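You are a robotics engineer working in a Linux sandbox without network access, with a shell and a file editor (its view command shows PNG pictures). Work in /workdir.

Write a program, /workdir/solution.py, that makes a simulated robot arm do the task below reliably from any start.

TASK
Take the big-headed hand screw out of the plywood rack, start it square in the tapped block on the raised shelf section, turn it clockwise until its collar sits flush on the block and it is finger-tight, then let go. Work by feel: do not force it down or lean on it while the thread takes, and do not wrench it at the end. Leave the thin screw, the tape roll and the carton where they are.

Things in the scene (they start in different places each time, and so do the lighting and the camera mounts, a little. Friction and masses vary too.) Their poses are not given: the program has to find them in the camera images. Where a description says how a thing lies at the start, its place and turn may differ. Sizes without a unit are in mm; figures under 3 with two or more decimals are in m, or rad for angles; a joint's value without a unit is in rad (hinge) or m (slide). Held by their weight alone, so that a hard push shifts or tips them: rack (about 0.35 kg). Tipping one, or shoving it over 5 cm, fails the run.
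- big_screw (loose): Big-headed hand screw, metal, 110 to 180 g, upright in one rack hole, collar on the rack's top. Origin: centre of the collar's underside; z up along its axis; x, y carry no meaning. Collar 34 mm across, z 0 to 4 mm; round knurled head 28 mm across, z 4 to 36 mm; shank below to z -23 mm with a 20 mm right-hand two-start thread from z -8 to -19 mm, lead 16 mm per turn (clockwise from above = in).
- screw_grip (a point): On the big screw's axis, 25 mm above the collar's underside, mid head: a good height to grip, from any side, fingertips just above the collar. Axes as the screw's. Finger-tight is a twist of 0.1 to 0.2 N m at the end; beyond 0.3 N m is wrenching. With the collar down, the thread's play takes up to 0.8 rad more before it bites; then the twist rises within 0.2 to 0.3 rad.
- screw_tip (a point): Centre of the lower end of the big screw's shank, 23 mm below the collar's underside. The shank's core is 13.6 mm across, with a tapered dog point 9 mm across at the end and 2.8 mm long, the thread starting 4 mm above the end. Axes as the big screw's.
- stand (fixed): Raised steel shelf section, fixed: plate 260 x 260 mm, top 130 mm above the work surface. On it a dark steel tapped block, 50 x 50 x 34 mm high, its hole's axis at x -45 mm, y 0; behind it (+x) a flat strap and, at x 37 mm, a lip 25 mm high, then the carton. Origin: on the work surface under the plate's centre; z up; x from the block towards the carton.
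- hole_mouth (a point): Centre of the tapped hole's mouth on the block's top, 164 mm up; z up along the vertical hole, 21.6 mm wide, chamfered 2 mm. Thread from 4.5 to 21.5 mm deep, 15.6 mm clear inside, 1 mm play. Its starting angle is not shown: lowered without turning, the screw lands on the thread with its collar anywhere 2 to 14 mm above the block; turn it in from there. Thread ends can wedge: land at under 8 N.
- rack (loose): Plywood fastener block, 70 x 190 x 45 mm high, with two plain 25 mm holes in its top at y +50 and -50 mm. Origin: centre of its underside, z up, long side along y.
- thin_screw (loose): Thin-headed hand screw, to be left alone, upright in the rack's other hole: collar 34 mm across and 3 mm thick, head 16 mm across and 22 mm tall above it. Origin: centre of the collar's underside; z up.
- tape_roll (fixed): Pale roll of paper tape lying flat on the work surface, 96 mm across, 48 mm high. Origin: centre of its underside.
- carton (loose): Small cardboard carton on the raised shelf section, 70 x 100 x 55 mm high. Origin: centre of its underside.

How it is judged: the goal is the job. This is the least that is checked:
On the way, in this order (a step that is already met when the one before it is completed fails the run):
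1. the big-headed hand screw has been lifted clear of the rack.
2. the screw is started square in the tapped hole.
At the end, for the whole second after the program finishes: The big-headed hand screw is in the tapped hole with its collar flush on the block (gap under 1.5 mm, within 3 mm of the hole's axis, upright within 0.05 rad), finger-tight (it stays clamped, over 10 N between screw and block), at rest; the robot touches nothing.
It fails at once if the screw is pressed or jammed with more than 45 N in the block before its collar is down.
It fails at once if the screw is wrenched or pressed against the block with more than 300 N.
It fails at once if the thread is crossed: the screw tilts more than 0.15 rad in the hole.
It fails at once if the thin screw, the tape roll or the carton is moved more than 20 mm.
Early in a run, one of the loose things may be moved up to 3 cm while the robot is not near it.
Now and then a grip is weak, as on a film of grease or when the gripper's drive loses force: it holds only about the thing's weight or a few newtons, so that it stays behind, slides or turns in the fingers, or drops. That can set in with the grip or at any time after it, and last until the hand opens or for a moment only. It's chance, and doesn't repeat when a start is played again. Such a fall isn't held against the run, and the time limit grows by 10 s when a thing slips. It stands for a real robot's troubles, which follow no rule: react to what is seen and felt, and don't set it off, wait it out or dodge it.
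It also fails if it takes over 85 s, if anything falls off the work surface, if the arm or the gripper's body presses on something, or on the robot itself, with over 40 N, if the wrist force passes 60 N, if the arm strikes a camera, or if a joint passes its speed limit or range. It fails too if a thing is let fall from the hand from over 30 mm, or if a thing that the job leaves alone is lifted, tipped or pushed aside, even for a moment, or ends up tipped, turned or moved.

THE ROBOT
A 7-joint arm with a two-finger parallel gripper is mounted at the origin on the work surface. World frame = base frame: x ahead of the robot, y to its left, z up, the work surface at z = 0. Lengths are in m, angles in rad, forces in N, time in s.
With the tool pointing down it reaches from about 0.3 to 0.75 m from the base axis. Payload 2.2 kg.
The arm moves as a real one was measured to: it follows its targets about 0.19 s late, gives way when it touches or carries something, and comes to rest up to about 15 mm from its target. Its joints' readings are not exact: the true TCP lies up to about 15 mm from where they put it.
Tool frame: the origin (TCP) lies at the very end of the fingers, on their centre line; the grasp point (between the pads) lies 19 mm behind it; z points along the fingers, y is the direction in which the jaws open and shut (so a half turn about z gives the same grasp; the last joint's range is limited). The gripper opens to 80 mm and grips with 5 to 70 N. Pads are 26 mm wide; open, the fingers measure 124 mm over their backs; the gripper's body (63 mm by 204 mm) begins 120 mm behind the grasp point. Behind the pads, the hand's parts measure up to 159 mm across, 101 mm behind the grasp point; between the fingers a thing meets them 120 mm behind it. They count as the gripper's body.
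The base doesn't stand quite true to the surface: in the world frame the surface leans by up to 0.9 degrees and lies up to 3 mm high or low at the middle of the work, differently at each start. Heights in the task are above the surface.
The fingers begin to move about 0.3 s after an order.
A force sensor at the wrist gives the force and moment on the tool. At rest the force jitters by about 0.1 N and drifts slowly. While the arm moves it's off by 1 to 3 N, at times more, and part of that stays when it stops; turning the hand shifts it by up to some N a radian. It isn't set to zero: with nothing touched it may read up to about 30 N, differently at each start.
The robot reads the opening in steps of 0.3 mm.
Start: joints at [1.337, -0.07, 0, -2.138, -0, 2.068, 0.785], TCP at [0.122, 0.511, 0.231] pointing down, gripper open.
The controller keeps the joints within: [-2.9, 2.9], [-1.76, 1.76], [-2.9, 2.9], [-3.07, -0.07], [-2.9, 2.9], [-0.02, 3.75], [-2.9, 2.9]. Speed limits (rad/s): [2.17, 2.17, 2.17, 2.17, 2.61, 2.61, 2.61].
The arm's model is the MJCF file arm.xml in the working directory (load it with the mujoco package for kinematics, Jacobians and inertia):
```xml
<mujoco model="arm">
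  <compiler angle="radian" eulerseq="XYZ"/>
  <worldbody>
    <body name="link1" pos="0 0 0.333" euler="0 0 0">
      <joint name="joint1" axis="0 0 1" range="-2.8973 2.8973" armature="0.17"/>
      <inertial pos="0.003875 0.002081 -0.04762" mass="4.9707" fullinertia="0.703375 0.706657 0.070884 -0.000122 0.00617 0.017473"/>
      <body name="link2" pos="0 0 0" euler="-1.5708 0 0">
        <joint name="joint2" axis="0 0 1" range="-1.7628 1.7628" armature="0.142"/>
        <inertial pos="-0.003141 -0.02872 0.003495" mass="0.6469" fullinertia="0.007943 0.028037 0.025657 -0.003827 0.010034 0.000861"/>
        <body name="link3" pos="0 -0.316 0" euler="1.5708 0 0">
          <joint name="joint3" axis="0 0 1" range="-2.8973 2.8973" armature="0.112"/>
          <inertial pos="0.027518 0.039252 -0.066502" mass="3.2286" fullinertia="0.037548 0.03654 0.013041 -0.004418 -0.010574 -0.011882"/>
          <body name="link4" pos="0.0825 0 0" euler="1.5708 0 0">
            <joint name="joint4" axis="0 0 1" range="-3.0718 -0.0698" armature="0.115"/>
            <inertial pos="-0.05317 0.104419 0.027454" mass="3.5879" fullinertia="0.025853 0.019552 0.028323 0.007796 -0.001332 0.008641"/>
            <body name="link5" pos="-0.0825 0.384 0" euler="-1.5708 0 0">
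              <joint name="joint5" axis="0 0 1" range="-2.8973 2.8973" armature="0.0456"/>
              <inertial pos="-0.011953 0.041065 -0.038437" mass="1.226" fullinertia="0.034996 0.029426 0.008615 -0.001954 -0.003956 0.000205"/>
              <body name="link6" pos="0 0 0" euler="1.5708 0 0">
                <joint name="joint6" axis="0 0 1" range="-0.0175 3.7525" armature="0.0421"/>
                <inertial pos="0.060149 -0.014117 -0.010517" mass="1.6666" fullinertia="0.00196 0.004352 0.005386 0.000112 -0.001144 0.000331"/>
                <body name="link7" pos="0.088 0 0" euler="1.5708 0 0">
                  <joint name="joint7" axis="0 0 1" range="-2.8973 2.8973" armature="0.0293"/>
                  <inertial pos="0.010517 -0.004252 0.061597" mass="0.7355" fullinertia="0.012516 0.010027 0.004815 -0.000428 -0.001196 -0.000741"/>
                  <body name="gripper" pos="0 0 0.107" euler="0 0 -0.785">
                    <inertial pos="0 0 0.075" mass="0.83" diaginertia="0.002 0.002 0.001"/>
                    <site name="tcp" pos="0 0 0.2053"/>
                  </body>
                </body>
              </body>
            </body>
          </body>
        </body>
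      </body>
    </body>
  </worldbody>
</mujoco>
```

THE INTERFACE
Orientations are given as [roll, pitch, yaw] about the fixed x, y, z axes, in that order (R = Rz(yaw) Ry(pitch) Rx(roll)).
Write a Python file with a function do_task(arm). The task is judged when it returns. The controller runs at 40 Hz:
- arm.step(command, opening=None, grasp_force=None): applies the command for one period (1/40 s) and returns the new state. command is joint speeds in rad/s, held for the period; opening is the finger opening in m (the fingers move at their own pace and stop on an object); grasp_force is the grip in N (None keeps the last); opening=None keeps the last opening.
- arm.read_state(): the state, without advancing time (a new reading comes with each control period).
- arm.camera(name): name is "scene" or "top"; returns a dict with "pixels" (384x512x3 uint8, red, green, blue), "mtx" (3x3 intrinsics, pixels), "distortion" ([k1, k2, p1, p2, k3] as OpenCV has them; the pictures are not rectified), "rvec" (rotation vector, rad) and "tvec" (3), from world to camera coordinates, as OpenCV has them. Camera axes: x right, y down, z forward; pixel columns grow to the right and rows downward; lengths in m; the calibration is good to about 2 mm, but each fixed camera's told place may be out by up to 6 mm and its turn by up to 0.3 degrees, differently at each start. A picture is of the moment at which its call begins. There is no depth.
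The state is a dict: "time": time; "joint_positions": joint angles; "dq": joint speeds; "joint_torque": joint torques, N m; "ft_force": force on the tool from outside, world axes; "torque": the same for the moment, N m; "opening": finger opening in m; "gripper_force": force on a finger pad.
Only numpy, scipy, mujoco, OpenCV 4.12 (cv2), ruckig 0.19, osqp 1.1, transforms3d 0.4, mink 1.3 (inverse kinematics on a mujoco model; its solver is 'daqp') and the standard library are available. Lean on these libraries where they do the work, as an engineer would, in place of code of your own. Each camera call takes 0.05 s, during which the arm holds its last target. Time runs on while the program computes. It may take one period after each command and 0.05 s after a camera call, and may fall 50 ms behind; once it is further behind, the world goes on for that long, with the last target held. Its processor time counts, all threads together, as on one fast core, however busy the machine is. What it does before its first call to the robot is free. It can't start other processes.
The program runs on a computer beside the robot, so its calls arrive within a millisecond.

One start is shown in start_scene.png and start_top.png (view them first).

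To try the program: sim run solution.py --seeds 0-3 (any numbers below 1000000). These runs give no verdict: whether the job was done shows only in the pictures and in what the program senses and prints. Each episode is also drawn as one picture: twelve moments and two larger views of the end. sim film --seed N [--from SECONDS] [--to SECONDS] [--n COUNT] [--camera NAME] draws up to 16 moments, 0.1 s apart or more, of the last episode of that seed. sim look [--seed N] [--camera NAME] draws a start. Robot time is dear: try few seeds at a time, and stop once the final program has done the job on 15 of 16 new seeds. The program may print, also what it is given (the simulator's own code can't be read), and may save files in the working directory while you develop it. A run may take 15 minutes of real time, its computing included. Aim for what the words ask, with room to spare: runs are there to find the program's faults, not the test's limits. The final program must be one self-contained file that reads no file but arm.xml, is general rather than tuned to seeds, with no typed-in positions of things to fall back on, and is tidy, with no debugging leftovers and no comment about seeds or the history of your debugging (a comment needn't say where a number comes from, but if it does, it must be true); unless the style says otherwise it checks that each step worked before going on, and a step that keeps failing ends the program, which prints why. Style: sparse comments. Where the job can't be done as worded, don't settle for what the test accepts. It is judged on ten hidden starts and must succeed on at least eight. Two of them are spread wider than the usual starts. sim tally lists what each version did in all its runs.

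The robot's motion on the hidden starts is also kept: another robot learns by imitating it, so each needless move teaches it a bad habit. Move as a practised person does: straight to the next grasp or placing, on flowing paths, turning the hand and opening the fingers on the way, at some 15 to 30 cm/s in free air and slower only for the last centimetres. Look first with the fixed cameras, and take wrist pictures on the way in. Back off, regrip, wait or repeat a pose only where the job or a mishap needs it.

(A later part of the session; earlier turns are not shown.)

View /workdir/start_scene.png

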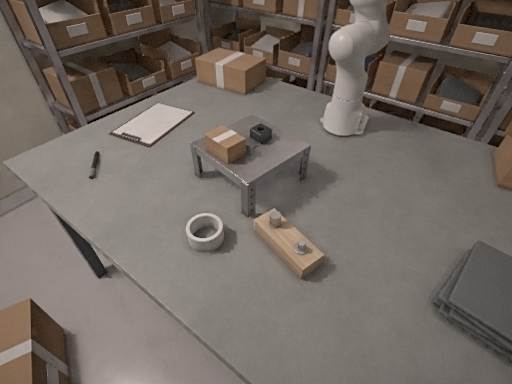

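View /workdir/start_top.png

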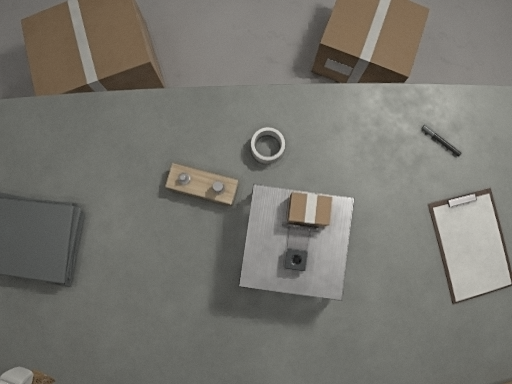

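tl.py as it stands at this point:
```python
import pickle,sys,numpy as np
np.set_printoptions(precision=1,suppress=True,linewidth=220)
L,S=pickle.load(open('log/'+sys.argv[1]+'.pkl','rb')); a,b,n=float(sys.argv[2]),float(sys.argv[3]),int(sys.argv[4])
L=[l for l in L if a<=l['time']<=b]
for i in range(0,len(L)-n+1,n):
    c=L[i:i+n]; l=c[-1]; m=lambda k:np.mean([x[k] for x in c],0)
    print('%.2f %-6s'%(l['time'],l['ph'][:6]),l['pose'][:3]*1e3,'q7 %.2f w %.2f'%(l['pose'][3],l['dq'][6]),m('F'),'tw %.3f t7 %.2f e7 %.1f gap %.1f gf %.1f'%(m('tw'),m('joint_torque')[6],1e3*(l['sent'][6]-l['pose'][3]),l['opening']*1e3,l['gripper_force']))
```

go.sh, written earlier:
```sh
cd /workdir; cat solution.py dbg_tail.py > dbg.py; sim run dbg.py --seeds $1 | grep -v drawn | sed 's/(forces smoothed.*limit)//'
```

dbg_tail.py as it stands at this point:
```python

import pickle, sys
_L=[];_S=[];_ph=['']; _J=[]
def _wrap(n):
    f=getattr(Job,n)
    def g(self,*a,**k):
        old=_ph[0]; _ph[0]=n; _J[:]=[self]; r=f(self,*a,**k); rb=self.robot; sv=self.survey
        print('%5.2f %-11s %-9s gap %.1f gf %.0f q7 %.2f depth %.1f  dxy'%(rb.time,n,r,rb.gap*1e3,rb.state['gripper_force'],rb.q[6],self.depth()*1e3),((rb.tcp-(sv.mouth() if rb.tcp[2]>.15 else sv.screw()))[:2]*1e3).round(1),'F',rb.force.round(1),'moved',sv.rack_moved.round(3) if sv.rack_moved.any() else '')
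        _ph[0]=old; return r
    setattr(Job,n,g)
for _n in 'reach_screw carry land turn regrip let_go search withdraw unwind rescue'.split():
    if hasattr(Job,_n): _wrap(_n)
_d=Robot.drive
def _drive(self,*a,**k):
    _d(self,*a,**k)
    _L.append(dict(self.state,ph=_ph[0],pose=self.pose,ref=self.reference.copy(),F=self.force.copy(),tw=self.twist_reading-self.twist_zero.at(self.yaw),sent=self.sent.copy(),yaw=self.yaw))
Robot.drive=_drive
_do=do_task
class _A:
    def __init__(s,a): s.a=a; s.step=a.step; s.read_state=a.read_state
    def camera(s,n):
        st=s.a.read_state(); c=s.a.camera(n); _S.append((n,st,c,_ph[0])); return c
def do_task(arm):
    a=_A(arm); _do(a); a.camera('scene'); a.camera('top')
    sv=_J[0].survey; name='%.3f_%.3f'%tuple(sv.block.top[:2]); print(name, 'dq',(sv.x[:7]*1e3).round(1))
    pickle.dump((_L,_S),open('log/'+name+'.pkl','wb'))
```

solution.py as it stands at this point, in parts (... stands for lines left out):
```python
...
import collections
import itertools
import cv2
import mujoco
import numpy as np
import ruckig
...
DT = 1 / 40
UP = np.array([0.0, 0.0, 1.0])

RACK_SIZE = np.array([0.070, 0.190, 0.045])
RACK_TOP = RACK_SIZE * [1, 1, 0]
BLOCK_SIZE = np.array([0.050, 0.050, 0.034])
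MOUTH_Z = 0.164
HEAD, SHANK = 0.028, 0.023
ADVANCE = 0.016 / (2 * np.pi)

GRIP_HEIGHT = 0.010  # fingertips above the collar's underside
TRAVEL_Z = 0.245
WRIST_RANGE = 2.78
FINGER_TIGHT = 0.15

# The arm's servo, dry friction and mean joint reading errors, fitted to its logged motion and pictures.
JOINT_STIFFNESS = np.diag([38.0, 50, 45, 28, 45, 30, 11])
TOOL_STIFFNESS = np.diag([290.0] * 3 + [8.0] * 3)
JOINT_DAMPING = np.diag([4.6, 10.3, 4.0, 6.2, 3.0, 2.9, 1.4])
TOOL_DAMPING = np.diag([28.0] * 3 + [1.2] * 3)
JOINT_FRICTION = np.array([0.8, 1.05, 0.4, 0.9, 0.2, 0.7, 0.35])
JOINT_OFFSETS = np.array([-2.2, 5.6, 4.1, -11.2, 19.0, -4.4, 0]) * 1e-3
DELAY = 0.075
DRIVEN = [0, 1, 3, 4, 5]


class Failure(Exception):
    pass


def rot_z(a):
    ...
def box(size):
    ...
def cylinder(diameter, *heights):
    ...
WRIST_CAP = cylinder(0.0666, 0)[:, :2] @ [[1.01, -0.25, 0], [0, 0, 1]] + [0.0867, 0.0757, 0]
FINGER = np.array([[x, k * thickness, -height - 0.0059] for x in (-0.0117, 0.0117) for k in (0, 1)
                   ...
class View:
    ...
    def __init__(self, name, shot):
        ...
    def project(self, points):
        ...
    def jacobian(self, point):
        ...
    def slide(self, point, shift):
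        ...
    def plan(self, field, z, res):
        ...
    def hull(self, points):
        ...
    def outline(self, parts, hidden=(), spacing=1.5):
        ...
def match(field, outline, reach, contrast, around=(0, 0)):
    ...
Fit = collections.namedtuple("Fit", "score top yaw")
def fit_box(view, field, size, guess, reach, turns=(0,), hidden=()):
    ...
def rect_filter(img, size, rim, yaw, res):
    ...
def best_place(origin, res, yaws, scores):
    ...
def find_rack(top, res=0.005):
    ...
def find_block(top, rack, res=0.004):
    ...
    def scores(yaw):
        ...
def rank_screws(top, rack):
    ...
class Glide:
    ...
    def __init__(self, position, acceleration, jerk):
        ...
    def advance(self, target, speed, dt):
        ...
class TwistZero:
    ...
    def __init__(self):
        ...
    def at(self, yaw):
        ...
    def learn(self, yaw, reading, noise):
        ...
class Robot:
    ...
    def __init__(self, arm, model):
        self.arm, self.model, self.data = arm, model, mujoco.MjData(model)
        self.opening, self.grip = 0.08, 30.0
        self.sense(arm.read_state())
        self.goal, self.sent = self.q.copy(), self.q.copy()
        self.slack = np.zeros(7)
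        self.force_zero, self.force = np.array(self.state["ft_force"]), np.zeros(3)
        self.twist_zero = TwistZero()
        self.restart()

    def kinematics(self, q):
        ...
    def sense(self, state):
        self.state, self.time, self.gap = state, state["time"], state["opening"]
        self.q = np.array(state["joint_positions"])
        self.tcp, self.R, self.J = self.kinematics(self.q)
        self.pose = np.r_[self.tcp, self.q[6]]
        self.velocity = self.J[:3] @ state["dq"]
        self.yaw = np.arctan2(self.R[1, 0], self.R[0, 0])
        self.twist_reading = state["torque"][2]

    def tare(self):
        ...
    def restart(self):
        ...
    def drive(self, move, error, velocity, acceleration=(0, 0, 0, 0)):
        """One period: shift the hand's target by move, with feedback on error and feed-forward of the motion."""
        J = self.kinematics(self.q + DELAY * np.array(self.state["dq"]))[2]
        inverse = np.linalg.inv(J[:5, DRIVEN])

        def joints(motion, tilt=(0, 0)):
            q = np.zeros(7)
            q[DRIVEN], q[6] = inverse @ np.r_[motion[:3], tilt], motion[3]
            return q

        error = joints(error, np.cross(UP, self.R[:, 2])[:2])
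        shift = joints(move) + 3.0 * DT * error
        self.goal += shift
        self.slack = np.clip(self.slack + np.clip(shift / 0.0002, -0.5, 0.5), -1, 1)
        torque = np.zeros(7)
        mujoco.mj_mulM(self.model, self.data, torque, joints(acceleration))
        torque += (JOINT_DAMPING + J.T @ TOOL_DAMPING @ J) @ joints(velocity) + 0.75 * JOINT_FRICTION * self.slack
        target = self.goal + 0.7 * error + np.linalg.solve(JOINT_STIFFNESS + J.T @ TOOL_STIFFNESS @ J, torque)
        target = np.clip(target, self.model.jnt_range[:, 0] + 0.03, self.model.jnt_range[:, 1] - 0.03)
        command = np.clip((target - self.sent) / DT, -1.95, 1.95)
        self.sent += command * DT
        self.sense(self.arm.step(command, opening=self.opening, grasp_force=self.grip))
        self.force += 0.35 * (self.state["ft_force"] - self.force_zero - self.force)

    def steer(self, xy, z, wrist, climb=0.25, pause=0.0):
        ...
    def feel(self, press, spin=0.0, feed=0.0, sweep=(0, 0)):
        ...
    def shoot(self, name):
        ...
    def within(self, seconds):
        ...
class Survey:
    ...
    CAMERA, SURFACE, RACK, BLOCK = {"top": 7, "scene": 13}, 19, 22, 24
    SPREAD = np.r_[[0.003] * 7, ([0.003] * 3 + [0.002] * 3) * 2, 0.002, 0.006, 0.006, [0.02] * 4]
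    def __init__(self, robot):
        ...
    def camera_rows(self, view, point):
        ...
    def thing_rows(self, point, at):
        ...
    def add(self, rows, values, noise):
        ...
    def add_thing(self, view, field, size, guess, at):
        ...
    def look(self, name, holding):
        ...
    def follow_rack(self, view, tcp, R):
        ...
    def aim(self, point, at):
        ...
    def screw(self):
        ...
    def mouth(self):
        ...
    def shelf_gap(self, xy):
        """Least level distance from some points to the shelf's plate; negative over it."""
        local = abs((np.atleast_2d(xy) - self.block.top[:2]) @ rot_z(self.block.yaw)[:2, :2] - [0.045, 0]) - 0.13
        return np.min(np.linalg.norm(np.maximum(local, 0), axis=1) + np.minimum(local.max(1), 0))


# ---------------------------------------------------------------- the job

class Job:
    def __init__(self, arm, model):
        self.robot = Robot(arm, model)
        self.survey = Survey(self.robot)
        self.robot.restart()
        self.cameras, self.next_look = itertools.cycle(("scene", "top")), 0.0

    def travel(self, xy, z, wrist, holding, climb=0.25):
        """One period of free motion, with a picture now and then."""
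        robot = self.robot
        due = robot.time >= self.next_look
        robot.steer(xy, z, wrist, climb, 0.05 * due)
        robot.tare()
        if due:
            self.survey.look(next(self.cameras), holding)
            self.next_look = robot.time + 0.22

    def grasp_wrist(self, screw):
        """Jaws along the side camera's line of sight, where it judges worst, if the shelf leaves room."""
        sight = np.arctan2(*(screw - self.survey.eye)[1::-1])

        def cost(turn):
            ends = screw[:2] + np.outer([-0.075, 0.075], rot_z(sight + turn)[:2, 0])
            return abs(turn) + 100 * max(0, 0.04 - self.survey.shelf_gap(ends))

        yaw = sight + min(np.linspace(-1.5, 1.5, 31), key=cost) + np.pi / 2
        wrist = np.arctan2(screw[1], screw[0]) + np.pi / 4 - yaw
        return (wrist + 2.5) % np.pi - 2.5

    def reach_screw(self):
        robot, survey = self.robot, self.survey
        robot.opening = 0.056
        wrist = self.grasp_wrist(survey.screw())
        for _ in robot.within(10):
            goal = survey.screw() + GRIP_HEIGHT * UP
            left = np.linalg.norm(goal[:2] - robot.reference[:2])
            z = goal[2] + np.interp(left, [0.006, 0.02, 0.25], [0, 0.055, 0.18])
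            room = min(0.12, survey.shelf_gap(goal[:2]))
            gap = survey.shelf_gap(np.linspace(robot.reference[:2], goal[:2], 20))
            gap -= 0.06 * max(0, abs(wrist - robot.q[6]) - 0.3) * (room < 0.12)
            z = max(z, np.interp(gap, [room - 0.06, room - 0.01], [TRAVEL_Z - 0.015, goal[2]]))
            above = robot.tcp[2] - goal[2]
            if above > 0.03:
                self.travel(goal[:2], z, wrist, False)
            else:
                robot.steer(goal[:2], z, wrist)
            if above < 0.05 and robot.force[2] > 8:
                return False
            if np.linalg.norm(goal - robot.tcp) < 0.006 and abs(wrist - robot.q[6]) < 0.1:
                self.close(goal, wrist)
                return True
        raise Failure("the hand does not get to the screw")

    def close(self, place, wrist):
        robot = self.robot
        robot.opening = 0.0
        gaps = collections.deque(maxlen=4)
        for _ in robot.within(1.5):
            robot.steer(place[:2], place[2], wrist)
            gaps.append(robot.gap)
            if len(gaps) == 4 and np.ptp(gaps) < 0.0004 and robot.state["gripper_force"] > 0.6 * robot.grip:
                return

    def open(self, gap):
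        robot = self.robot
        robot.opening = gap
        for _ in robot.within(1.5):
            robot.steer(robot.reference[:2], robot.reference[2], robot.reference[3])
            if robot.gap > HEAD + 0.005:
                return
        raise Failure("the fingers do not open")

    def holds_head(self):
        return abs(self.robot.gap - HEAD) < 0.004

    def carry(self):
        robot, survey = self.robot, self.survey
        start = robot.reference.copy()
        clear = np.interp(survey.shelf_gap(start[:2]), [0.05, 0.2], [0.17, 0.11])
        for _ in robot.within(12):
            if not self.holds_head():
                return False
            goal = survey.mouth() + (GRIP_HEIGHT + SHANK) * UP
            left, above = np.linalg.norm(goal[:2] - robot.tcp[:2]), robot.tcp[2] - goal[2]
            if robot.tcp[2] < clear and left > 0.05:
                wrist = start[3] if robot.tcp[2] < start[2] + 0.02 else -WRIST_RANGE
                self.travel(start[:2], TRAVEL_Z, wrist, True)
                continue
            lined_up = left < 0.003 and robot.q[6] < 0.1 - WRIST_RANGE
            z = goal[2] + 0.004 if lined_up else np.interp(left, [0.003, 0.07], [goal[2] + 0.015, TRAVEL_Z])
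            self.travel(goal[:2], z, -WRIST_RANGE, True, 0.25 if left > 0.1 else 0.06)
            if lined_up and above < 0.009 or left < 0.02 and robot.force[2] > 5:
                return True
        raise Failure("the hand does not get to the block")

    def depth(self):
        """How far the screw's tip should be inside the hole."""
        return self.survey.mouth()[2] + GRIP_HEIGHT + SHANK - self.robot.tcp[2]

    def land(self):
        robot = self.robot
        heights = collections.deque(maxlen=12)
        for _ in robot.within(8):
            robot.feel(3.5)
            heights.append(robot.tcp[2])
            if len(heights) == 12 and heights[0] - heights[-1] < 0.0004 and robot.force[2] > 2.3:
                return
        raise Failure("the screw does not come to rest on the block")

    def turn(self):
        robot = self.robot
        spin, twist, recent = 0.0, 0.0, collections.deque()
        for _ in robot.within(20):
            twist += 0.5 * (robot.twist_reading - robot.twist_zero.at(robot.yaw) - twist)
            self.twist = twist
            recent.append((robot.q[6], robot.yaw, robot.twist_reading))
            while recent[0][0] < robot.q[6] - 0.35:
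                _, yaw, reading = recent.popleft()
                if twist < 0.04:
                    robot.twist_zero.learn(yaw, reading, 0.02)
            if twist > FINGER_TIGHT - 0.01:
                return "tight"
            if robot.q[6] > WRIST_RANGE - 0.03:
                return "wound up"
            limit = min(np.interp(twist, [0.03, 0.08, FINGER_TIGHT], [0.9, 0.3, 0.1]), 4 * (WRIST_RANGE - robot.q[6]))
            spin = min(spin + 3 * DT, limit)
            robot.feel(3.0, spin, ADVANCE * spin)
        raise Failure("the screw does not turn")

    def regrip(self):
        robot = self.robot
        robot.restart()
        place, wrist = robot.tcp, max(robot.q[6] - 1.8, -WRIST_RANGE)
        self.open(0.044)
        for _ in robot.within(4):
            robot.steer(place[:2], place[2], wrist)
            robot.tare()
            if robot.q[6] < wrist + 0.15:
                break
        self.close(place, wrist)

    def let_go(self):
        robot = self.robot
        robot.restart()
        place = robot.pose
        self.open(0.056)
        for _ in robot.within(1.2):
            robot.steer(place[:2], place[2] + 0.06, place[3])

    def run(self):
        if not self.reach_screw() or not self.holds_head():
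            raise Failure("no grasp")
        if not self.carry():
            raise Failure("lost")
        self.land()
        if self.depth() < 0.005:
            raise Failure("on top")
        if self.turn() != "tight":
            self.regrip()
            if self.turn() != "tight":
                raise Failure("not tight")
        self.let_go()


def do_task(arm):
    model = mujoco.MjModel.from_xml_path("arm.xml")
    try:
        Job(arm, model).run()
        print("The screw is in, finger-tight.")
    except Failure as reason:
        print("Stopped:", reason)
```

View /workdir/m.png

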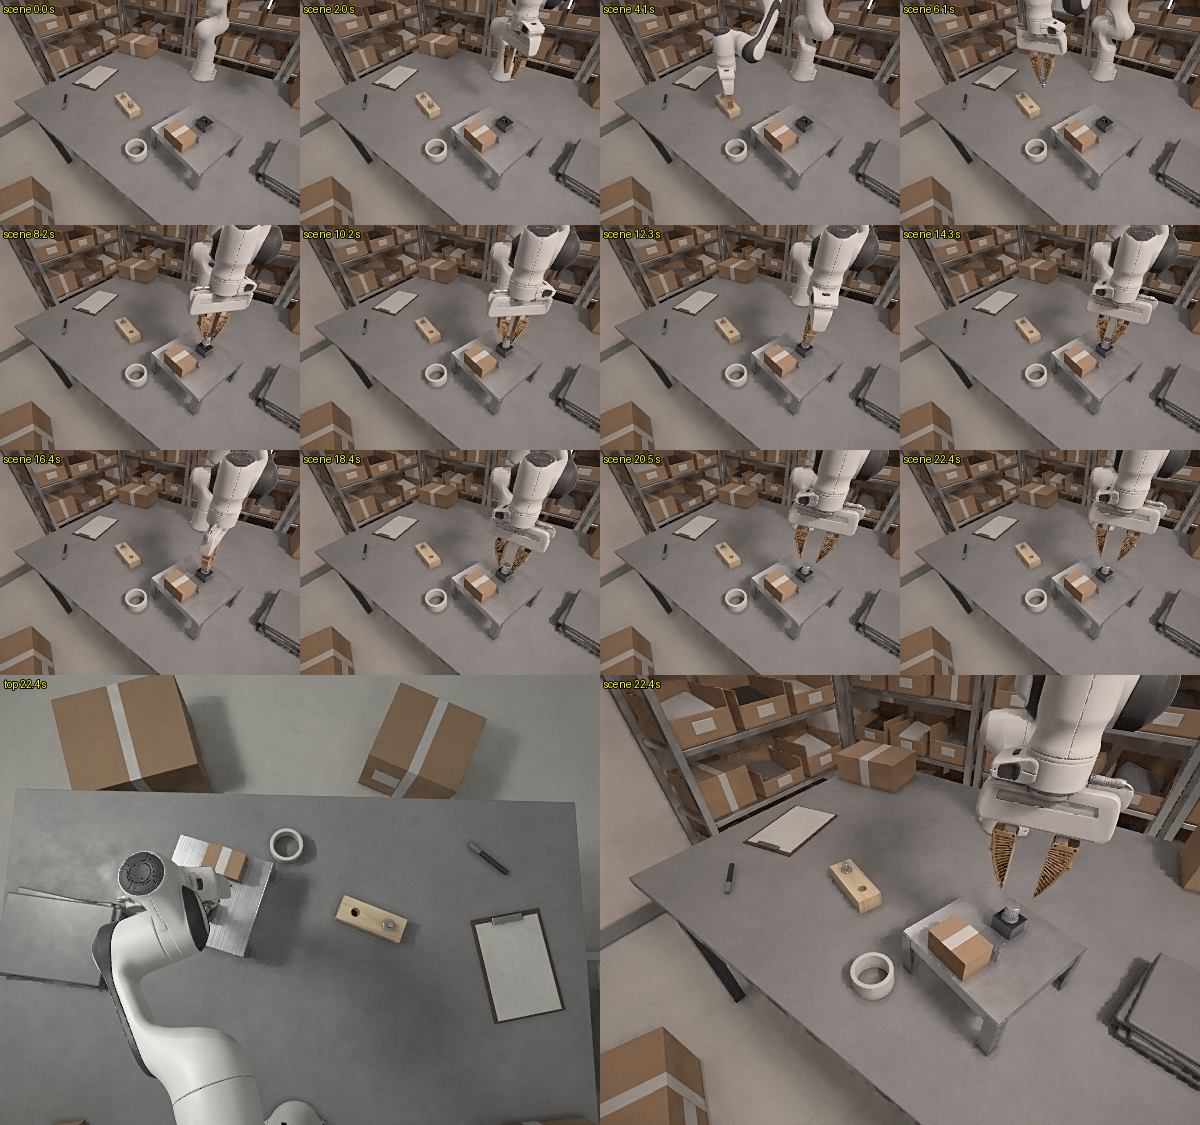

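```bash
cd /workdir; cat > t11.py <<'E'
import pickle,glob,numpy as np
np.set_printoptions(precision=4,suppress=True,linewidth=220)
L,_=pickle.load(open('ex1.pkl','rb')); runs=[[l for l in L if 12.8<l['time']<23]]
L,_=pickle.load(open('log/0.584_0.243.pkl','rb')); runs.append([l for l in L if 17<l['time']<18.9])
for L in runs:
    q=np.array([l['joint_positions'][6] for l in L]); w=np.array([l['dq'][6] for l in L]); T=np.array([l['torque'][2] for l in L]); a=np.r_[0,np.diff(w)]*40
    for lag in (0,1,2):
        X=np.c_[np.roll(a,lag),w,np.cos(q),np.sin(q),q*0+1]; c=np.linalg.lstsq(X,T,rcond=None)[0]; print(lag,c,(X@c-T).std())
E
python t11.py; python tl.py 0.584_0.243 19.15 19.7 1
```

```text
0 [ 0.0058  0.0022 -0.0097  0.0666 -0.0048] 0.00472780458643071
1 [ 0.0049  0.0018 -0.0092  0.0662 -0.0045] 0.005767180561583748
2 [ 0.0042  0.0014 -0.0089  0.0659 -0.0043] 0.006435369495623882
0 [ 0.0072 -0.0012 -0.094   0.0315  0.0015] 0.004383183874308474
1 [ 0.0073 -0.0088 -0.0887  0.0128  0.0098] 0.004934770123915922
2 [ 0.0076 -0.0167 -0.0837 -0.0064  0.0182] 0.005489866207894403
19.16 turn   [576.7 241.6 177.5] q7 0.96 w -0.00 [ 0.5  1.1 -0.9] tw -0.015 t7 -0.39 e7 3.5 gap 25.0 gf 30.0
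19.18 turn   [576.7 241.6 177.5] q7 0.96 w -0.00 [ 0.5  1.2 -1. ] tw -0.017 t7 -0.44 e7 25.2 gap 25.0 gf 30.0
19.21 turn   [576.7 241.6 177.4] q7 0.96 w -0.00 [ 0.5  1.2 -1. ] tw -0.011 t7 -0.43 e7 49.0 gap 25.0 gf 30.0
19.23 turn   [576.7 241.6 177.4] q7 0.96 w -0.00 [ 0.5  1.2 -0.9] tw -0.016 t7 0.09 e7 74.5 gap 25.0 gf 30.0
19.26 turn   [576.7 241.6 177.4] q7 0.96 w 0.04 [ 0.4  1.1 -0.6] tw 0.024 t7 0.52 e7 94.3 gap 25.0 gf 30.0
19.28 turn   [576.7 241.6 177.4] q7 0.96 w 0.17 [ 0.4  1.  -0.4] tw 0.074 t7 0.69 e7 113.8 gap 25.0 gf 30.0
19.31 turn   [576.8 241.6 177.4] q7 0.97 w 0.31 [0.1 0.7 0.1] tw 0.115 t7 0.72 e7 131.6 gap 25.0 gf 30.0
19.33 turn   [576.8 241.6 177.4] q7 0.97 w 0.40 [-0.2  0.4  0.5] tw 0.132 t7 0.55 e7 104.9 gap 25.0 gf 30.0
19.36 turn   [576.8 241.6 177.4] q7 0.99 w 0.48 [-0.3  0.3  0.7] tw 0.157 t7 0.64 e7 85.7 gap 25.0 gf 30.0
19.38 turn   [576.8 241.7 177.3] q7 1.00 w 0.55 [-0.3  0.1  0.7] tw 0.205 t7 0.58 e7 66.5 gap 25.0 gf 30.0
19.41 let_go [576.9 241.7 177.4] q7 1.01 w 0.40 [-0.4 -0.1  0.9] tw 0.168 t7 0.40 e7 33.3 gap 25.0 gf 30.0
19.43 let_go [576.9 241.7 177.4] q7 1.02 w 0.23 [-0.5 -0.2  1. ] tw 0.215 t7 0.48 e7 8.7 gap 25.0 gf 30.0
19.46 let_go [576.9 241.7 177.3] q7 1.02 w 0.12 [-0.4 -0.3  1.2] tw 0.241 t7 0.56 e7 -6.3 gap 25.0 gf 30.0
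19.48 let_go [576.9 241.7 177.4] q7 1.02 w -0.00 [-0.4 -0.3  1.4] tw 0.247 t7 0.37 e7 -16.1 gap 25.0 gf 30.0
19.51 let_go [576.9 241.7 177.3] q7 1.02 w 0.00 [-0.3 -0.4  1.6] tw 0.252 t7 -0.05 e7 -24.6 gap 25.0 gf 30.0
19.53 let_go [576.9 241.7 177.4] q7 1.02 w -0.02 [-0.2 -0.6  1.6] tw 0.230 t7 -0.04 e7 -25.7 gap 25.0 gf 30.0
19.56 let_go [576.9 241.7 177.3] q7 1.02 w -0.07 [-0.2 -0.6  1.6] tw 0.212 t7 -0.22 e7 -25.7 gap 25.0 gf 30.0
19.58 let_go [576.9 241.7 177.4] q7 1.02 w -0.10 [-0.2 -0.7  1.7] tw 0.167 t7 -0.25 e7 -24.7 gap 25.0 gf 30.0
19.61 let_go [576.9 241.7 177.3] q7 1.02 w -0.10 [-0.2 -0.8  1.7] tw 0.132 t7 -0.21 e7 -23.3 gap 25.0 gf 30.0
19.63 let_go [576.9 241.7 177.3] q7 1.02 w -0.08 [-0.2 -0.9  1.8] tw 0.093 t7 -0.32 e7 -22.4 gap 25.0 gf 30.0
19.66 let_go [576.9 241.7 177.4] q7 1.01 w -0.06 [-0.1 -0.9  1.8] tw 0.058 t7 -0.28 e7 -21.9 gap 25.0 gf 30.0
19.68 let_go [576.9 241.7 177.4] q7 1.01 w -0.05 [-0.2 -0.9  1.8] tw 0.025 t7 -0.32 e7 -21.8 gap 25.0 gf 30.0
```

```bash
cd /workdir; python - <<'E'
s=open('solution.py').read()
s=s.replace("WRIST_RANGE = 2.78\nFINGER_TIGHT = 0.15\n","WRIST_RANGE = 2.81\nSTOP_TWIST = 0.13  # the twist runs on by some 0.03 N m while the wrist stops\n")
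s=s.replace("DELAY = 0.075\n","WRIST_INERTIA = 0.0065\nDELAY = 0.075\n")
s=s.replace("""        self.sense(arm.read_state())
        self.goal""","""        self.state = arm.read_state()
        self.sense(self.state)
        self.goal""")
s=s.replace("""        self.state, self.time, self.gap =""","""        spin_up = (state["dq"][6] - self.state["dq"][6]) / max(state["time"] - self.state["time"], DT)
        self.state, self.time, self.gap =""")
s=s.replace('''state["torque"][2]\n''','''state["torque"][2] - WRIST_INERTIA * spin_up\n''')
s=s.replace("0.75 * JOINT_FRICTION","0.7 * JOINT_FRICTION").replace("shift / 0.0002","shift / 0.0003")
a=s.index("class Job:")
s=s[:a]+'''class Job:
    def __init__(self, arm, model):
        self.robot = Robot(arm, model)
        self.survey = Survey(self.robot)
        self.robot.restart()
        self.cameras, self.next_look = itertools.cycle(("scene", "top")), 0.0
        self.track = [(0.0, 0.0, 0.0)]  # angle turned, way sunk and twist, over all strokes

    def travel(self, xy, z, wrist, holding, climb=0.25):
        """One period of free motion, with a picture now and then."""
        robot = self.robot
        due = robot.time >= self.next_look
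        robot.steer(xy, z, wrist, climb, 0.05 * due)
        robot.tare()
        if due:
            self.survey.look(next(self.cameras), holding)
            self.next_look = robot.time + 0.22

    def close(self, place, wrist):
        robot = self.robot
        robot.opening = 0.0
        gaps = collections.deque(maxlen=3)
        for _ in robot.within(1.5):
            robot.steer(place[:2], place[2], wrist)
            gaps.append(robot.gap)
            if len(gaps) == 3 and np.ptp(gaps) < 0.0004 and robot.state["gripper_force"] > 0.6 * robot.grip:
                break
        return self.holds_head()

    def open(self, gap):
        robot = self.robot
        robot.opening = gap
        robot.restart()
        place = robot.pose
        for _ in robot.within(1.5):
            robot.steer(place[:2], place[2], place[3])
            if robot.gap > COLLAR:
                return
        raise Failure("the fingers do not open")

    def holds_head(self):
        """The soft pads make the head read up to 3 mm small."""
        return HEAD - 0.006 < self.robot.gap < HEAD + 0.001

    def rise(self, z):
        robot = self.robot
        place = robot.reference
        for _ in robot.within(3):
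            robot.steer(place[:2], z, place[3])
            if abs(robot.tcp[2] - z) < 0.002:
                return

    def grasp_wrist(self, screw):
        """Jaws along the side camera's line of sight, where it judges worst, if the shelf leaves room."""
        sight = np.arctan2(*(screw - self.survey.eye)[1::-1])

        def cost(turn):
            ends = screw[:2] + np.outer([-0.075, 0.075], rot_z(sight + turn)[:2, 0])
            return abs(turn) + 100 * max(0, 0.04 - self.survey.shelf_gap(ends))

        yaw = sight + min(np.linspace(-1.5, 1.5, 31), key=cost) + np.pi / 2
        wrist = np.arctan2(screw[1], screw[0]) + np.pi / 4 - yaw
        return (wrist + 2.5) % np.pi - 2.5

    def reach_screw(self, height):
        """Swoop down on the screw in the rack and close on it; False if the fingers run into something."""
        robot, survey = self.robot, self.survey
        robot.opening = 0.056
        wrist = self.grasp_wrist(survey.screw())
        for _ in robot.within(10):
            goal = survey.screw() + height * UP
            left, above = np.linalg.norm(goal[:2] - robot.reference[:2]), robot.tcp[2] - goal[2]
            room = min(0.12, survey.shelf_gap(goal[:2]))
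            gap = survey.shelf_gap(np.linspace(robot.reference[:2], goal[:2], 20))
            gap -= 0.06 * max(0, abs(wrist - robot.q[6]) - 0.3) * (room < 0.12)
            z = max(goal[2] + np.interp(left, [0.006, 0.02, 0.25], [0, 0.055, 0.18]),
                    np.interp(gap, [room - 0.06, room - 0.01], [TRAVEL_Z - 0.015, goal[2]]))
            climb = 0.25 if above > 0.09 else 0.1
            if above > 0.03:
                self.travel(goal[:2], z, wrist, False, climb)
            else:
                robot.steer(goal[:2], z, wrist, climb)
            if above < 0.05 and robot.force[2] > 8:
                return False
            if above < 0.015 and np.linalg.norm((goal - robot.tcp)[:2]) < 0.004 and abs(wrist - robot.q[6]) < 0.2:
                self.close(goal, wrist)
                return True
        raise Failure("the hand does not get to the screw")

    def pick(self):
        robot, survey = self.robot, self.survey
        height = GRIP_HEIGHT
        for _ in range(4):
            reached = self.reach_screw(height)
            if reached and self.holds_head():
                return
            if reached and robot.gap > HEAD:
                print("The fingers closed on the collar; gripping higher.")
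                height += 0.004
                self.open(0.056)
                continue
            if reached and robot.gap > 0.008:
                print("This head is the thin one; taking the other screw.")
                survey.screws.reverse()
            self.open(0.056)
            self.rise(survey.screw()[2] + 0.12)
        raise Failure("cannot get hold of the big screw")

    def carry(self):
        """Lift the screw out and bring its tip just over the hole; False if it leaves the fingers."""
        robot, survey = self.robot, self.survey
        start = robot.reference
        clear = np.interp(survey.shelf_gap(start[:2]), [0.05, 0.2], [0.17, 0.11])
        for _ in robot.within(12):
            if robot.gap < HEAD - 0.008:
                return False
            goal = survey.mouth() + (GRIP_HEIGHT + SHANK) * UP
            left, above = np.linalg.norm(goal[:2] - robot.tcp[:2]), robot.tcp[2] - goal[2]
            if robot.tcp[2] < clear and left > 0.05:
                wrist = start[3] if robot.tcp[2] < start[2] + 0.02 else -WRIST_RANGE
                self.travel(start[:2], TRAVEL_Z, wrist, True)
                continue
            lined_up = left < 0.004 and robot.q[6] < 0.1 - WRIST_RANGE
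            z = goal[2] + 0.004 if lined_up else np.interp(left, [0.004, 0.07], [goal[2] + 0.015, TRAVEL_Z])
            self.travel(goal[:2], z, -WRIST_RANGE, True, 0.25 if left > 0.1 else 0.06)
            if lined_up and above < 0.009 or left < 0.02 and robot.force[2] > 5:
                return True
        raise Failure("the hand does not get to the block")

    def depth(self):
        """How far the screw's tip is inside the hole, unless the screw has slid in the fingers."""
        return self.survey.mouth()[2] + GRIP_HEIGHT + SHANK - self.robot.tcp[2]

    def land(self):
        """Lower the screw until it rests on something; False if it leaves the fingers."""
        robot = self.robot
        heights = collections.deque(maxlen=10)
        for _ in robot.within(8):
            robot.feel(3.5)
            heights.append(robot.tcp[2])
            if robot.gap < HEAD - 0.008:
                return False
            if len(heights) == 10 and heights[0] - heights[-1] < 0.0004 and robot.force[2] > 2.0:
                return True
            if self.depth() > SHANK + 0.012:
                break
        raise Failure("the screw does not come to rest on the block")

    def search(self):
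        """Slide the tip in a spiral: 'dropped' into the hole, 'confined' in it already, or 'flat'."""
        robot = self.robot
        start, angle, reach = robot.tcp, 0.0, 0.0
        for _ in robot.within(12):
            radius = 0.003 + 0.0006 * angle
            angle += min(2.0, 0.012 / radius) * DT
            want = start[:2] + radius * rot_z(angle)[:2, 0]
            robot.feel(2.5, sweep=np.clip(4 * (want - robot.tcp[:2]), -0.012, 0.012))
            reach = max(reach, np.linalg.norm((robot.tcp - start)[:2]))
            if robot.tcp[2] < start[2] - 0.0025:
                return "dropped"
            if angle > 2 * np.pi and reach < 0.003:
                return "confined"
        return "flat"

    def lately(self, angle):
        """Way sunk and highest twist over the last angle of turning; sunk is infinite if it has not turned so far."""
        track = np.array(self.track)
        last = track[track[:, 0] >= track[-1, 0] - angle]
        return (last[-1, 1] - last[0, 1] if len(last) < len(track) else np.inf), last[:, 2].max()

    def turn(self):
        """One clockwise stroke, ending 'tight', 'wound up', 'stalled' or 'lost'."""
        robot = self.robot
        spin, twist, recent = 0.0, 0.0, collections.deque()
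        start, loaded = robot.q[6], 0.0
        for _ in robot.within(20):
            sunk, peak = self.lately(0.3)[0], self.lately(0.6)[1]
            limit = min(np.interp(peak, [0.03, 0.07, 0.11], [1.1, 0.25, 0.08]),
                        np.interp(sunk, [0.0002, 0.0005], [0.55, 1.1]),
                        4 * (WRIST_RANGE + 0.04 - robot.q[6]))
            spin = min(spin + 2 * DT, limit)
            before = robot.pose
            robot.feel(3.0, spin, ADVANCE * spin)
            step = robot.pose - before
            twist += 0.5 * (robot.twist_reading - robot.twist_zero.at(robot.yaw) - twist)
            self.track.append((self.track[-1][0] + step[3], self.track[-1][1] - step[2], twist))
            # The zero learns only from readings a little way back, so that it cannot swallow the bite.
            recent.append((robot.q[6], robot.yaw, robot.twist_reading))
            while recent[0][0] < robot.q[6] - 0.35:
                _, yaw, reading = recent.popleft()
                if peak < 0.04:
                    robot.twist_zero.learn(yaw, reading, 0.02)
            loaded = loaded + step[3] if peak > 0.06 and sunk < 0.0003 else 0.0
            if twist > STOP_TWIST:
                return "tight"
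            if robot.gap < HEAD - 0.008:
                return "lost"
            if robot.q[6] > WRIST_RANGE + (0.03 if peak > 0.05 else -0.02):
                return "wound up"
            if loaded > 0.45 or robot.q[6] > start + 1.8 and self.lately(1.8)[0] < 0.0008:
                break
        return "stalled"

    def unwind(self):
        """Turn back a little, without pressing, to free a thread that binds."""
        robot = self.robot
        back = max(robot.q[6] - 0.7, -WRIST_RANGE)
        for _ in robot.within(3):
            spin = max(-0.7, 4 * (back - robot.q[6]))
            robot.feel(1.0, spin, ADVANCE * spin)
            if robot.q[6] < back + 0.03:
                break
        self.track = [(0.0, self.track[-1][1], 0.0)]

    def regrip(self, z, back):
        """Let go of the screw in the hole, wind the wrist back and grip again with the fingertips at z."""
        robot = self.robot
        self.open(0.046)
        place, wrist = np.r_[robot.reference[:2], z], max(robot.q[6] - back, -WRIST_RANGE)
        for _ in robot.within(5):
            robot.steer(place[:2], z, wrist, 0.05)
            robot.tare()
            if robot.q[6] < wrist + 0.2 and abs(robot.tcp[2] - z) < 0.003:
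                break
        if not self.close(place, wrist):
            raise Failure("the screw is not in the hole where it was left")

    def screw_in(self):
        robot = self.robot
        outcome = None if self.land() else "lost"
        for _ in range(8):
            outcome = outcome or self.turn()
            started = self.track[-1][1] > 0.0012
            mouth = self.survey.mouth()[2]
            lowest, highest = mouth + GRIP_HEIGHT, mouth + GRIP_HEIGHT + 0.011
            if outcome == "tight":
                # The collar is down if the screw ran in and then stopped sinking well before it bit.
                if started and self.lately(0.45)[0] < 0.0006:
                    return
                print("The thread binds before the collar is down; easing back.")
                self.unwind()
            elif outcome == "wound up":
                ahead = max(0, robot.tcp[2] - lowest) / ADVANCE + 1.6
                self.regrip(min(robot.tcp[2], highest), min(ahead, 2 * WRIST_RANGE))
            elif outcome == "stalled" and not started and self.depth() < 0.007 and self.search() != "confined":
                print("The screw was not in the hole; feeling for it.")
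                self.land()
                self.track = [(0.0, 0.0, 0.0)]
            else:
                print("The screw slips in the fingers; gripping again.")
                z = np.clip(robot.tcp[2] + 0.004, lowest, highest)
                self.regrip(z, max(0, robot.q[6] + (z - lowest) / ADVANCE + 1.6 - WRIST_RANGE))
            outcome = None
        raise Failure("the screw does not come up tight with its collar down")

    def let_go(self):
        self.open(0.056)
        self.rise(self.robot.tcp[2] + 0.055)

    def fetch(self):
        robot, survey = self.robot, self.survey
        for _ in range(4):
            self.pick()
            if self.carry():
                return
            print("The screw slipped out of the fingers.")
            if np.linalg.norm((robot.tcp - survey.mouth())[:2]) < 0.006:
                return
            if np.linalg.norm((robot.tcp - survey.screw())[:2]) > 0.03:
                raise Failure("the screw fell on the way")
        raise Failure("the screw keeps slipping out of the fingers")

    def run(self):
        self.fetch()
        self.screw_in()
        self.let_go()


def do_task(arm):
    model = mujoco.MjModel.from_xml_path("arm.xml")
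    try:
        Job(arm, model).run()
        print("The screw is in, finger-tight.")
    except Failure as reason:
        print("Stopped:", reason)
'''
s=s.replace("HEAD, SHANK = 0.028, 0.023","HEAD, COLLAR, SHANK = 0.028, 0.034, 0.023")
open('solution.py','w').write(s)
s=open('dbg_tail.py').read()
s=s.replace("    pickle.dump","""    lg=[l for l in _L if l['ph']=='let_go']; tn=[l for l in _L if l['ph']=='turn']
    if lg and tn:
        z=np.mean([l['tw'] for l in lg if l['gripper_force']<1][2:8]); tw=np.convolve([l['tw'] for l in tn[-30:]+lg[:10]],[1/3]*3,'valid')
        print('TWIST peak %.3f zero %.3f true %.3f'%(tw.max(),z,tw.max()-z),'maxF',np.abs([l['F'] for l in _L if l['ph'] in('land','turn')]).max(0).round(1),'sunk %.1f plateau %.2f'%(_J[0].track[-1][1]*1e3,_J[0].lately(.45)[0]*1e3))
    pickle.dump""")
open('dbg_tail.py','w').write(s)
E
sh go.sh 4-15
```

```text
seed 4: ran (19.26 s, 0.11 s of it while the program computed)
  peaks : {'wrist_N': 3.11, 'joint_speed': 0.6}
  printed:
     4.68 reach_screw True      gap 25.2 gf 30 q7 -2.01 depth 143.3  dxy [ 0.1 -1.7] F [-0.4 -0.2  0.1] moved 
     8.16 carry       True      gap 25.2 gf 30 q7 -2.81 depth -7.0  dxy [-1. -0.] F [-0.2 -0.9 -0.6] moved 
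     9.68 land        True      gap 25.2 gf 30 q7 -2.81 depth 8.1  dxy [0.5 0.5] F [-0.1  0.3  2. ] moved 
    16.48 turn        tight     gap 25.2 gf 30 q7 2.53 depth 24.7  dxy [0.9 2.1] F [0.2 0.7 3.4] moved 
    17.86 let_go      None      gap 55.9 gf 0 q7 2.53 depth -27.6  dxy [0.7 2.2] F [-0.2 -0.2  1.4] moved 
    The screw is in, finger-tight.
    0.537_0.246 dq [-0.5  1.5 -1.  -1.   1.1  0.4 -0. ]
    TWIST peak 0.141 zero -0.013 true 0.154 maxF [2.1 2.  4.3] sunk 16.6 plateau 0.21
seed 5: ran (17.67 s, 0.1 s of it while the program computed)
  peaks : {'wrist_N': 3.19, 'joint_speed': 0.62}
  printed:
     4.08 reach_screw True      gap 25.2 gf 30 q7 -0.96 depth 141.5  dxy [0.2 0.6] F [-0.2  0.1  0.4] moved 
     6.95 carry       True      gap 25.2 gf 30 q7 -2.81 depth -7.7  dxy [-2.1  0.6] F [-0.   0.5 -1. ] moved 
     9.00 land        True      gap 25.2 gf 30 q7 -2.81 depth 13.6  dxy [ 0.6 -0.4] F [ 0.1 -0.1  2. ] moved 
    14.93 turn        tight     gap 25.2 gf 30 q7 2.06 depth 23.6  dxy [-0.3 -0.7] F [ 0.1 -0.8  3.2] moved 
    16.27 let_go      None      gap 55.9 gf 0 q7 2.06 depth -28.4  dxy [-0.4 -0.4] F [ 0.4 -0.2  1.5] moved 
    The screw is in, finger-tight.
    0.545_-0.113 dq [-1.8 -1.3 -1.6  0.7 -1.5  0.7  0. ]
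    TWIST peak 0.135 zero -0.024 true 0.159 maxF [1.8 1.7 4.7] sunk 10.0 plateau 0.23
seed 6: ran (25.03 s, 0.11 s of it while the program computed)
  peaks : {'wrist_N': 3.91, 'joint_speed': 0.6}
  printed:
     5.08 reach_screw True      gap 25.2 gf 30 q7 -2.08 depth 146.1  dxy [0.3 1.2] F [ 0.1  0.4 -0. ] moved 
     8.28 carry       True      gap 25.2 gf 30 q7 -2.81 depth -7.3  dxy [-1.9  0.2] F [ 0.  -0.2 -0.9] moved 
    10.51 land        True      gap 25.2 gf 30 q7 -2.81 depth 14.9  dxy [0.9 0.6] F [0.4 0.7 2. ] moved 
    19.03 turn        wound up  gap 25.2 gf 30 q7 2.84 depth 25.8  dxy [1.1 0.7] F [-0.6  0.4  3.1] moved 
    21.46 regrip      None      gap 25.2 gf 30 q7 1.26 depth 25.9  dxy [ 1.6 -0.1] F [-0.2 -0.8  0.3] moved 
    22.26 turn        tight     gap 25.2 gf 30 q7 1.31 depth 26.0  dxy [ 1.5 -0. ] F [-0.1 -0.7  2.5] moved 
    23.63 let_go      None      gap 55.9 gf 0 q7 1.31 depth -25.7  dxy [1.8 0.1] F [ 0.4 -0.1 -0.4] moved 
    The screw is in, finger-tight.
    0.524_0.151 dq [ 1.5  1.2 -0.  -0.3 -0.9  1.8  0. ]
    TWIST peak 0.152 zero -0.010 true 0.162 maxF [1.9 1.9 4.9] sunk 11.0 plateau 0.17
seed 7: ran (16.51 s, 0.11 s of it while the program computed)
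  peaks : {'wrist_N': 3.78, 'joint_speed': 0.62}
  printed:
     3.86 reach_screw True      gap 25.2 gf 30 q7 -0.97 depth 141.3  dxy [ 0.1 -0.9] F [-0.9  0.2  0.7] moved 
     6.71 carry       True      gap 25.2 gf 30 q7 -2.81 depth -6.4  dxy [-0.3 -0.2] F [ 0.2  0.2 -0.4] moved 
     8.91 land        True      gap 25.2 gf 30 q7 -2.81 depth 17.7  dxy [ 0.1 -0.2] F [-0.5  0.6  2.4] moved 
    13.71 turn        tight     gap 25.2 gf 30 q7 1.40 depth 26.2  dxy [-2.   1.1] F [ 1.3 -0.8  2.4] moved 
    15.11 let_go      None      gap 55.9 gf 0 q7 1.40 depth -25.6  dxy [-1.9  1.4] F [ 0.4 -0.2  1.1] moved 
    The screw is in, finger-tight.
    0.569_-0.142 dq [ 1.1 -1.   0.7 -2.4  0.4 -0.  -0. ]
    TWIST peak 0.135 zero -0.024 true 0.159 maxF [1.9 2.6 4.4] sunk 8.5 plateau 0.08
seed 8: ran (18.41 s, 0.11 s of it while the program computed)
  peaks : {'wrist_N': 3.92, 'joint_speed': 0.61}
  printed:
     5.46 reach_screw True      gap 25.0 gf 30 q7 -2.20 depth 140.7  dxy [-0.4 -0.8] F [-0.4 -0.3  0.4] moved 
     9.46 carry       True      gap 25.0 gf 30 q7 -2.81 depth -6.1  dxy [-0.2  0.4] F [-0.1 -0.3 -0.3] moved 
    11.71 land        True      gap 25.0 gf 30 q7 -2.81 depth 14.1  dxy [0.7 0.7] F [ 0.3 -0.1  2. ] moved 
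    15.73 turn        tight     gap 25.0 gf 30 q7 0.64 depth 21.0  dxy [-1.6 -0.8] F [-0.6 -0.5  3.1] moved 
    17.01 let_go      None      gap 55.9 gf 0 q7 0.64 depth -31.6  dxy [-2.7 -1.3] F [-0.6 -0.6  1.6] moved 
    The screw is in, finger-tight.
    0.466_0.245 dq [-2.3  0.7 -0.4 -1.2  1.  -0.1 -0. ]
    TWIST peak 0.223 zero -0.028 true 0.250 maxF [3.1 1.9 5.2] sunk 6.9 plateau -0.01
seed 9: ran (15.38 s, 0.11 s of it while the program computed)
  peaks : {'wrist_N': 6.82, 'joint_speed': 0.61}
  printed:
     3.78 reach_screw True      gap 25.0 gf 30 q7 -0.49 depth 143.0  dxy [-0.9 -0.4] F [-2.7 -2.3  1.7] moved 
     6.88 carry       True      gap 25.0 gf 30 q7 -2.81 depth -6.3  dxy [-0.5 -0.5] F [-0.3  0.1 -0.2] moved 
     8.81 land        True      gap 25.0 gf 30 q7 -2.81 depth 13.7  dxy [ 0.1 -0.3] F [-0.9  0.8  2.4] moved 
    12.73 turn        tight     gap 25.0 gf 30 q7 0.37 depth 20.1  dxy [1.8 0.7] F [-1.3 -0.2  3.7] moved 
    13.98 let_go      None      gap 55.9 gf 0 q7 0.37 depth -32.9  dxy [1.1 0.9] F [-0.1 -0.5  2.5] moved 
    The screw is in, finger-tight.
    0.525_-0.080 dq [-0.1  0.4  0.5  0.2 -0.4 -1.  -0. ]
    TWIST peak 0.148 zero -0.025 true 0.173 maxF [1.8 1.8 4.9] sunk 6.3 plateau 0.04
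seed 10: ran (18.35 s, 0.12 s of it while the program computed)
  peaks : {'wrist_N': 3.36, 'joint_speed': 0.61}
  printed:
     5.10 reach_screw True      gap 25.2 gf 30 q7 -2.02 depth 143.9  dxy [-0.2 -0.2] F [-0.4  0.2 -0. ] moved 
     8.32 carry       True      gap 25.2 gf 30 q7 -2.81 depth -6.6  dxy [ 0.2 -0.1] F [-0.5  0.2 -0.1] moved 
    10.68 land        True      gap 25.2 gf 30 q7 -2.81 depth 17.3  dxy [ 0.6 -0.5] F [-0.1 -0.6  2. ] moved 
    15.55 turn        tight     gap 25.2 gf 30 q7 1.20 depth 25.2  dxy [ 0.6 -0.6] F [1.  0.8 3.2] moved 
    16.95 let_go      None      gap 55.9 gf 0 q7 1.21 depth -26.7  dxy [ 0.8 -0.5] F [0.1 0.  1. ] moved 
    The screw is in, finger-tight.
    0.563_0.150 dq [-1.   2.2 -1.6 -0.4  0.6  0.6 -0. ]
    TWIST peak 0.146 zero -0.025 true 0.171 maxF [2.1 1.6 4. ] sunk 7.9 plateau 0.18
seed 11: ran (16.37 s, 0.1 s of it while the program computed)
  peaks : {'wrist_N': 2.91, 'joint_speed': 0.6}
  printed:
     4.25 reach_screw True      gap 25.2 gf 30 q7 -1.18 depth 141.3  dxy [ 0.2 -0. ] F [-0.5  0.3 -0.3] moved 
     7.15 carry       True      gap 25.2 gf 30 q7 -2.81 depth -7.1  dxy [-0.4 -0.2] F [-0.3  0.3  0. ] moved 
     8.80 land        True      gap 25.2 gf 30 q7 -2.81 depth 8.6  dxy [0.8 0.2] F [ 0.2 -0.   2. ] moved 
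    13.57 turn        tight     gap 25.2 gf 30 q7 1.52 depth 24.4  dxy [-0.8  1.4] F [-0.7 -0.5  4. ] moved 
    14.97 let_go      None      gap 55.9 gf 0 q7 1.52 depth -27.5  dxy [-1.1  1.7] F [0.1 0.  1.5] moved 
    The screw is in, finger-tight.
    0.564_0.196 dq [-3.  -0.2  0.7  0.5 -1.2 -1.1  0. ]
    TWIST peak 0.232 zero -0.019 true 0.251 maxF [2.1 2.2 4.6] sunk 15.8 plateau 0.05
seed 12: ran (30.77 s, 0.1 s of it while the program computed)
  peaks : {'wrist_N': 4.32, 'joint_speed': 0.61}
  printed:
     4.03 reach_screw True      gap 25.2 gf 30 q7 -0.72 depth 144.7  dxy [-0.3  0.5] F [-0.2  0.3  0.3] moved 
     7.42 carry       True      gap 25.2 gf 30 q7 -2.81 depth -6.3  dxy [-0.8 -0.8] F [ 0.5 -0.5  0.2] moved 
     8.90 land        True      gap 25.2 gf 30 q7 -2.81 depth 8.1  dxy [0.1 0.1] F [-0.3  1.2  2.1] moved 
    14.80 turn        wound up  gap 25.2 gf 30 q7 2.80 depth 23.1  dxy [-2.2 -0.7] F [-1.9 -0.   4.3] moved 
    17.23 regrip      None      gap 25.2 gf 30 q7 1.20 depth 23.2  dxy [-1.6 -0.3] F [-0.5 -0.6 -0.3] moved 
    19.32 turn        wound up  gap 27.3 gf 3 q7 2.79 depth 33.2  dxy [-2.3  0.1] F [ 0.6 -0.8  2.8] moved 
    21.75 regrip      None      gap 24.4 gf 30 q7 1.20 depth 32.9  dxy [-1.9 -0.3] F [-0.4 -0.7 -1. ] moved 
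    25.12 turn        wound up  gap 24.4 gf 32 q7 2.84 depth 33.3  dxy [-3.  -0.5] F [-0.4 -0.1  3.2] moved 
    27.57 regrip      None      gap 24.4 gf 30 q7 1.25 depth 32.8  dxy [-2.3 -0.7] F [-0.5 -0.1 -0.4] moved 
    28.00 turn        tight     gap 24.4 gf 30 q7 1.37 depth 32.9  dxy [-2.2 -1.2] F [-0.3 -0.   1.6] moved 
    29.38 let_go      None      gap 55.9 gf 0 q7 1.37 depth -19.7  dxy [-2.1 -1.5] F [-0.2 -0.1 -0.4] moved 
    The screw is in, finger-tight.
    0.562_-0.224 dq [-1.5  2.2 -1.1 -1.8  1.1 -0.4  0. ]
    TWIST peak 0.251 zero -0.010 true 0.261 maxF [2.  1.9 5.2] sunk 25.6 plateau 0.09
seed 13: ran (16.1 s, 0.1 s of it while the program computed)
  peaks : {'wrist_N': 3.22, 'joint_speed': 0.61}
  printed:
     3.95 reach_screw True      gap 25.2 gf 30 q7 -0.41 depth 141.6  dxy [ 0.6 -1.1] F [-0.3  0.3  0.3] moved 
     7.42 carry       True      gap 25.2 gf 30 q7 -2.81 depth -7.1  dxy [-0.2 -0.8] F [-0.1 -0.2  0.3] moved 
     9.72 land        True      gap 25.2 gf 30 q7 -2.81 depth 18.9  dxy [-0.2 -0.1] F [-1.2  0.5  3.1] moved 
    13.40 turn        tight     gap 25.2 gf 30 q7 0.24 depth 24.6  dxy [ 0.2 -0.3] F [0.6 0.5 3.4] moved 
    14.70 let_go      None      gap 55.9 gf 0 q7 0.24 depth -27.3  dxy [-0.5 -0.1] F [0.3 0.7 1.3] moved 
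    The screw is in, finger-tight.
    0.470_-0.153 dq [-0.2  0.9 -0.7  0.1 -0.9 -0.4  0. ]
    TWIST peak 0.150 zero -0.029 true 0.179 maxF [1.6 1.9 4. ] sunk 5.7 plateau 0.10
seed 14: ran (17.46 s, 0.11 s of it while the program computed)
  peaks : {'wrist_N': 3.19, 'joint_speed': 0.61}
  printed:
     4.21 reach_screw True      gap 25.2 gf 30 q7 -0.56 depth 141.7  dxy [ 0.3 -0.2] F [-0.2 -0.6 -0.2] moved 
     8.36 carry       True      gap 25.2 gf 30 q7 -2.81 depth -6.7  dxy [-0.3 -0.1] F [ 0.1 -0.1 -0.1] moved 
    10.33 land        True      gap 25.2 gf 30 q7 -2.81 depth 15.2  dxy [-0.2 -0.1] F [-0.8  0.2  2.3] moved 
    14.71 turn        tight     gap 25.2 gf 30 q7 0.93 depth 22.6  dxy [-0.1 -0. ] F [-0.7  0.3  3.2] moved 
    16.06 let_go      None      gap 55.9 gf 0 q7 0.93 depth -29.5  dxy [-0.5  0.1] F [-0.3  0.   1.3] moved 
    The screw is in, finger-tight.
    0.413_-0.315 dq [ 3.   0.6  0.2 -0.4 -0.3 -2.2  0. ]
    TWIST peak 0.148 zero -0.019 true 0.166 maxF [2.2 1.3 4. ] sunk 7.4 plateau 0.07
seed 15: ran (25.3 s, 0.1 s of it while the program computed)
  peaks : {'wrist_N': 3.77, 'joint_speed': 0.61}
  printed:
     5.17 reach_screw True      gap 25.0 gf 30 q7 -2.00 depth 146.8  dxy [0.  0.2] F [ 0.3 -0.7  0.6] moved 
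     9.53 carry       True      gap 23.7 gf 30 q7 -2.81 depth -7.1  dxy [-1.8 -0.1] F [-0.1  0.2 -0.2] moved 
    10.00 land        True      gap 23.7 gf 30 q7 -2.81 depth -3.2  dxy [-0.2 -0.4] F [-0.9  0.4  2.2] moved 
    16.60 turn        wound up  gap 23.7 gf 30 q7 2.80 depth 18.3  dxy [2.4 2.6] F [0.2 0.4 3.1] moved 
    20.38 regrip      None      gap 23.7 gf 30 q7 -0.65 depth 18.1  dxy [2.7 2.2] F [-0.1  0.3  0.1] moved 
    22.50 turn        tight     gap 23.7 gf 30 q7 0.64 depth 19.4  dxy [4.3 0.7] F [ 1.4 -0.9  3.9] moved 
    23.90 let_go      None      gap 55.9 gf 0 q7 0.64 depth -32.2  dxy [4.1 0.5] F [ 0.1 -0.1 -0.1] moved 
    The screw is in, finger-tight.
    0.457_0.276 dq [-1.1 -0.8 -1.5  1.   0.9 -0.5  0. ]
    TWIST peak 0.176 zero -0.036 true 0.212 maxF [2.2 2.6 4.6] sunk 22.7 plateau 0.18
12 run
```

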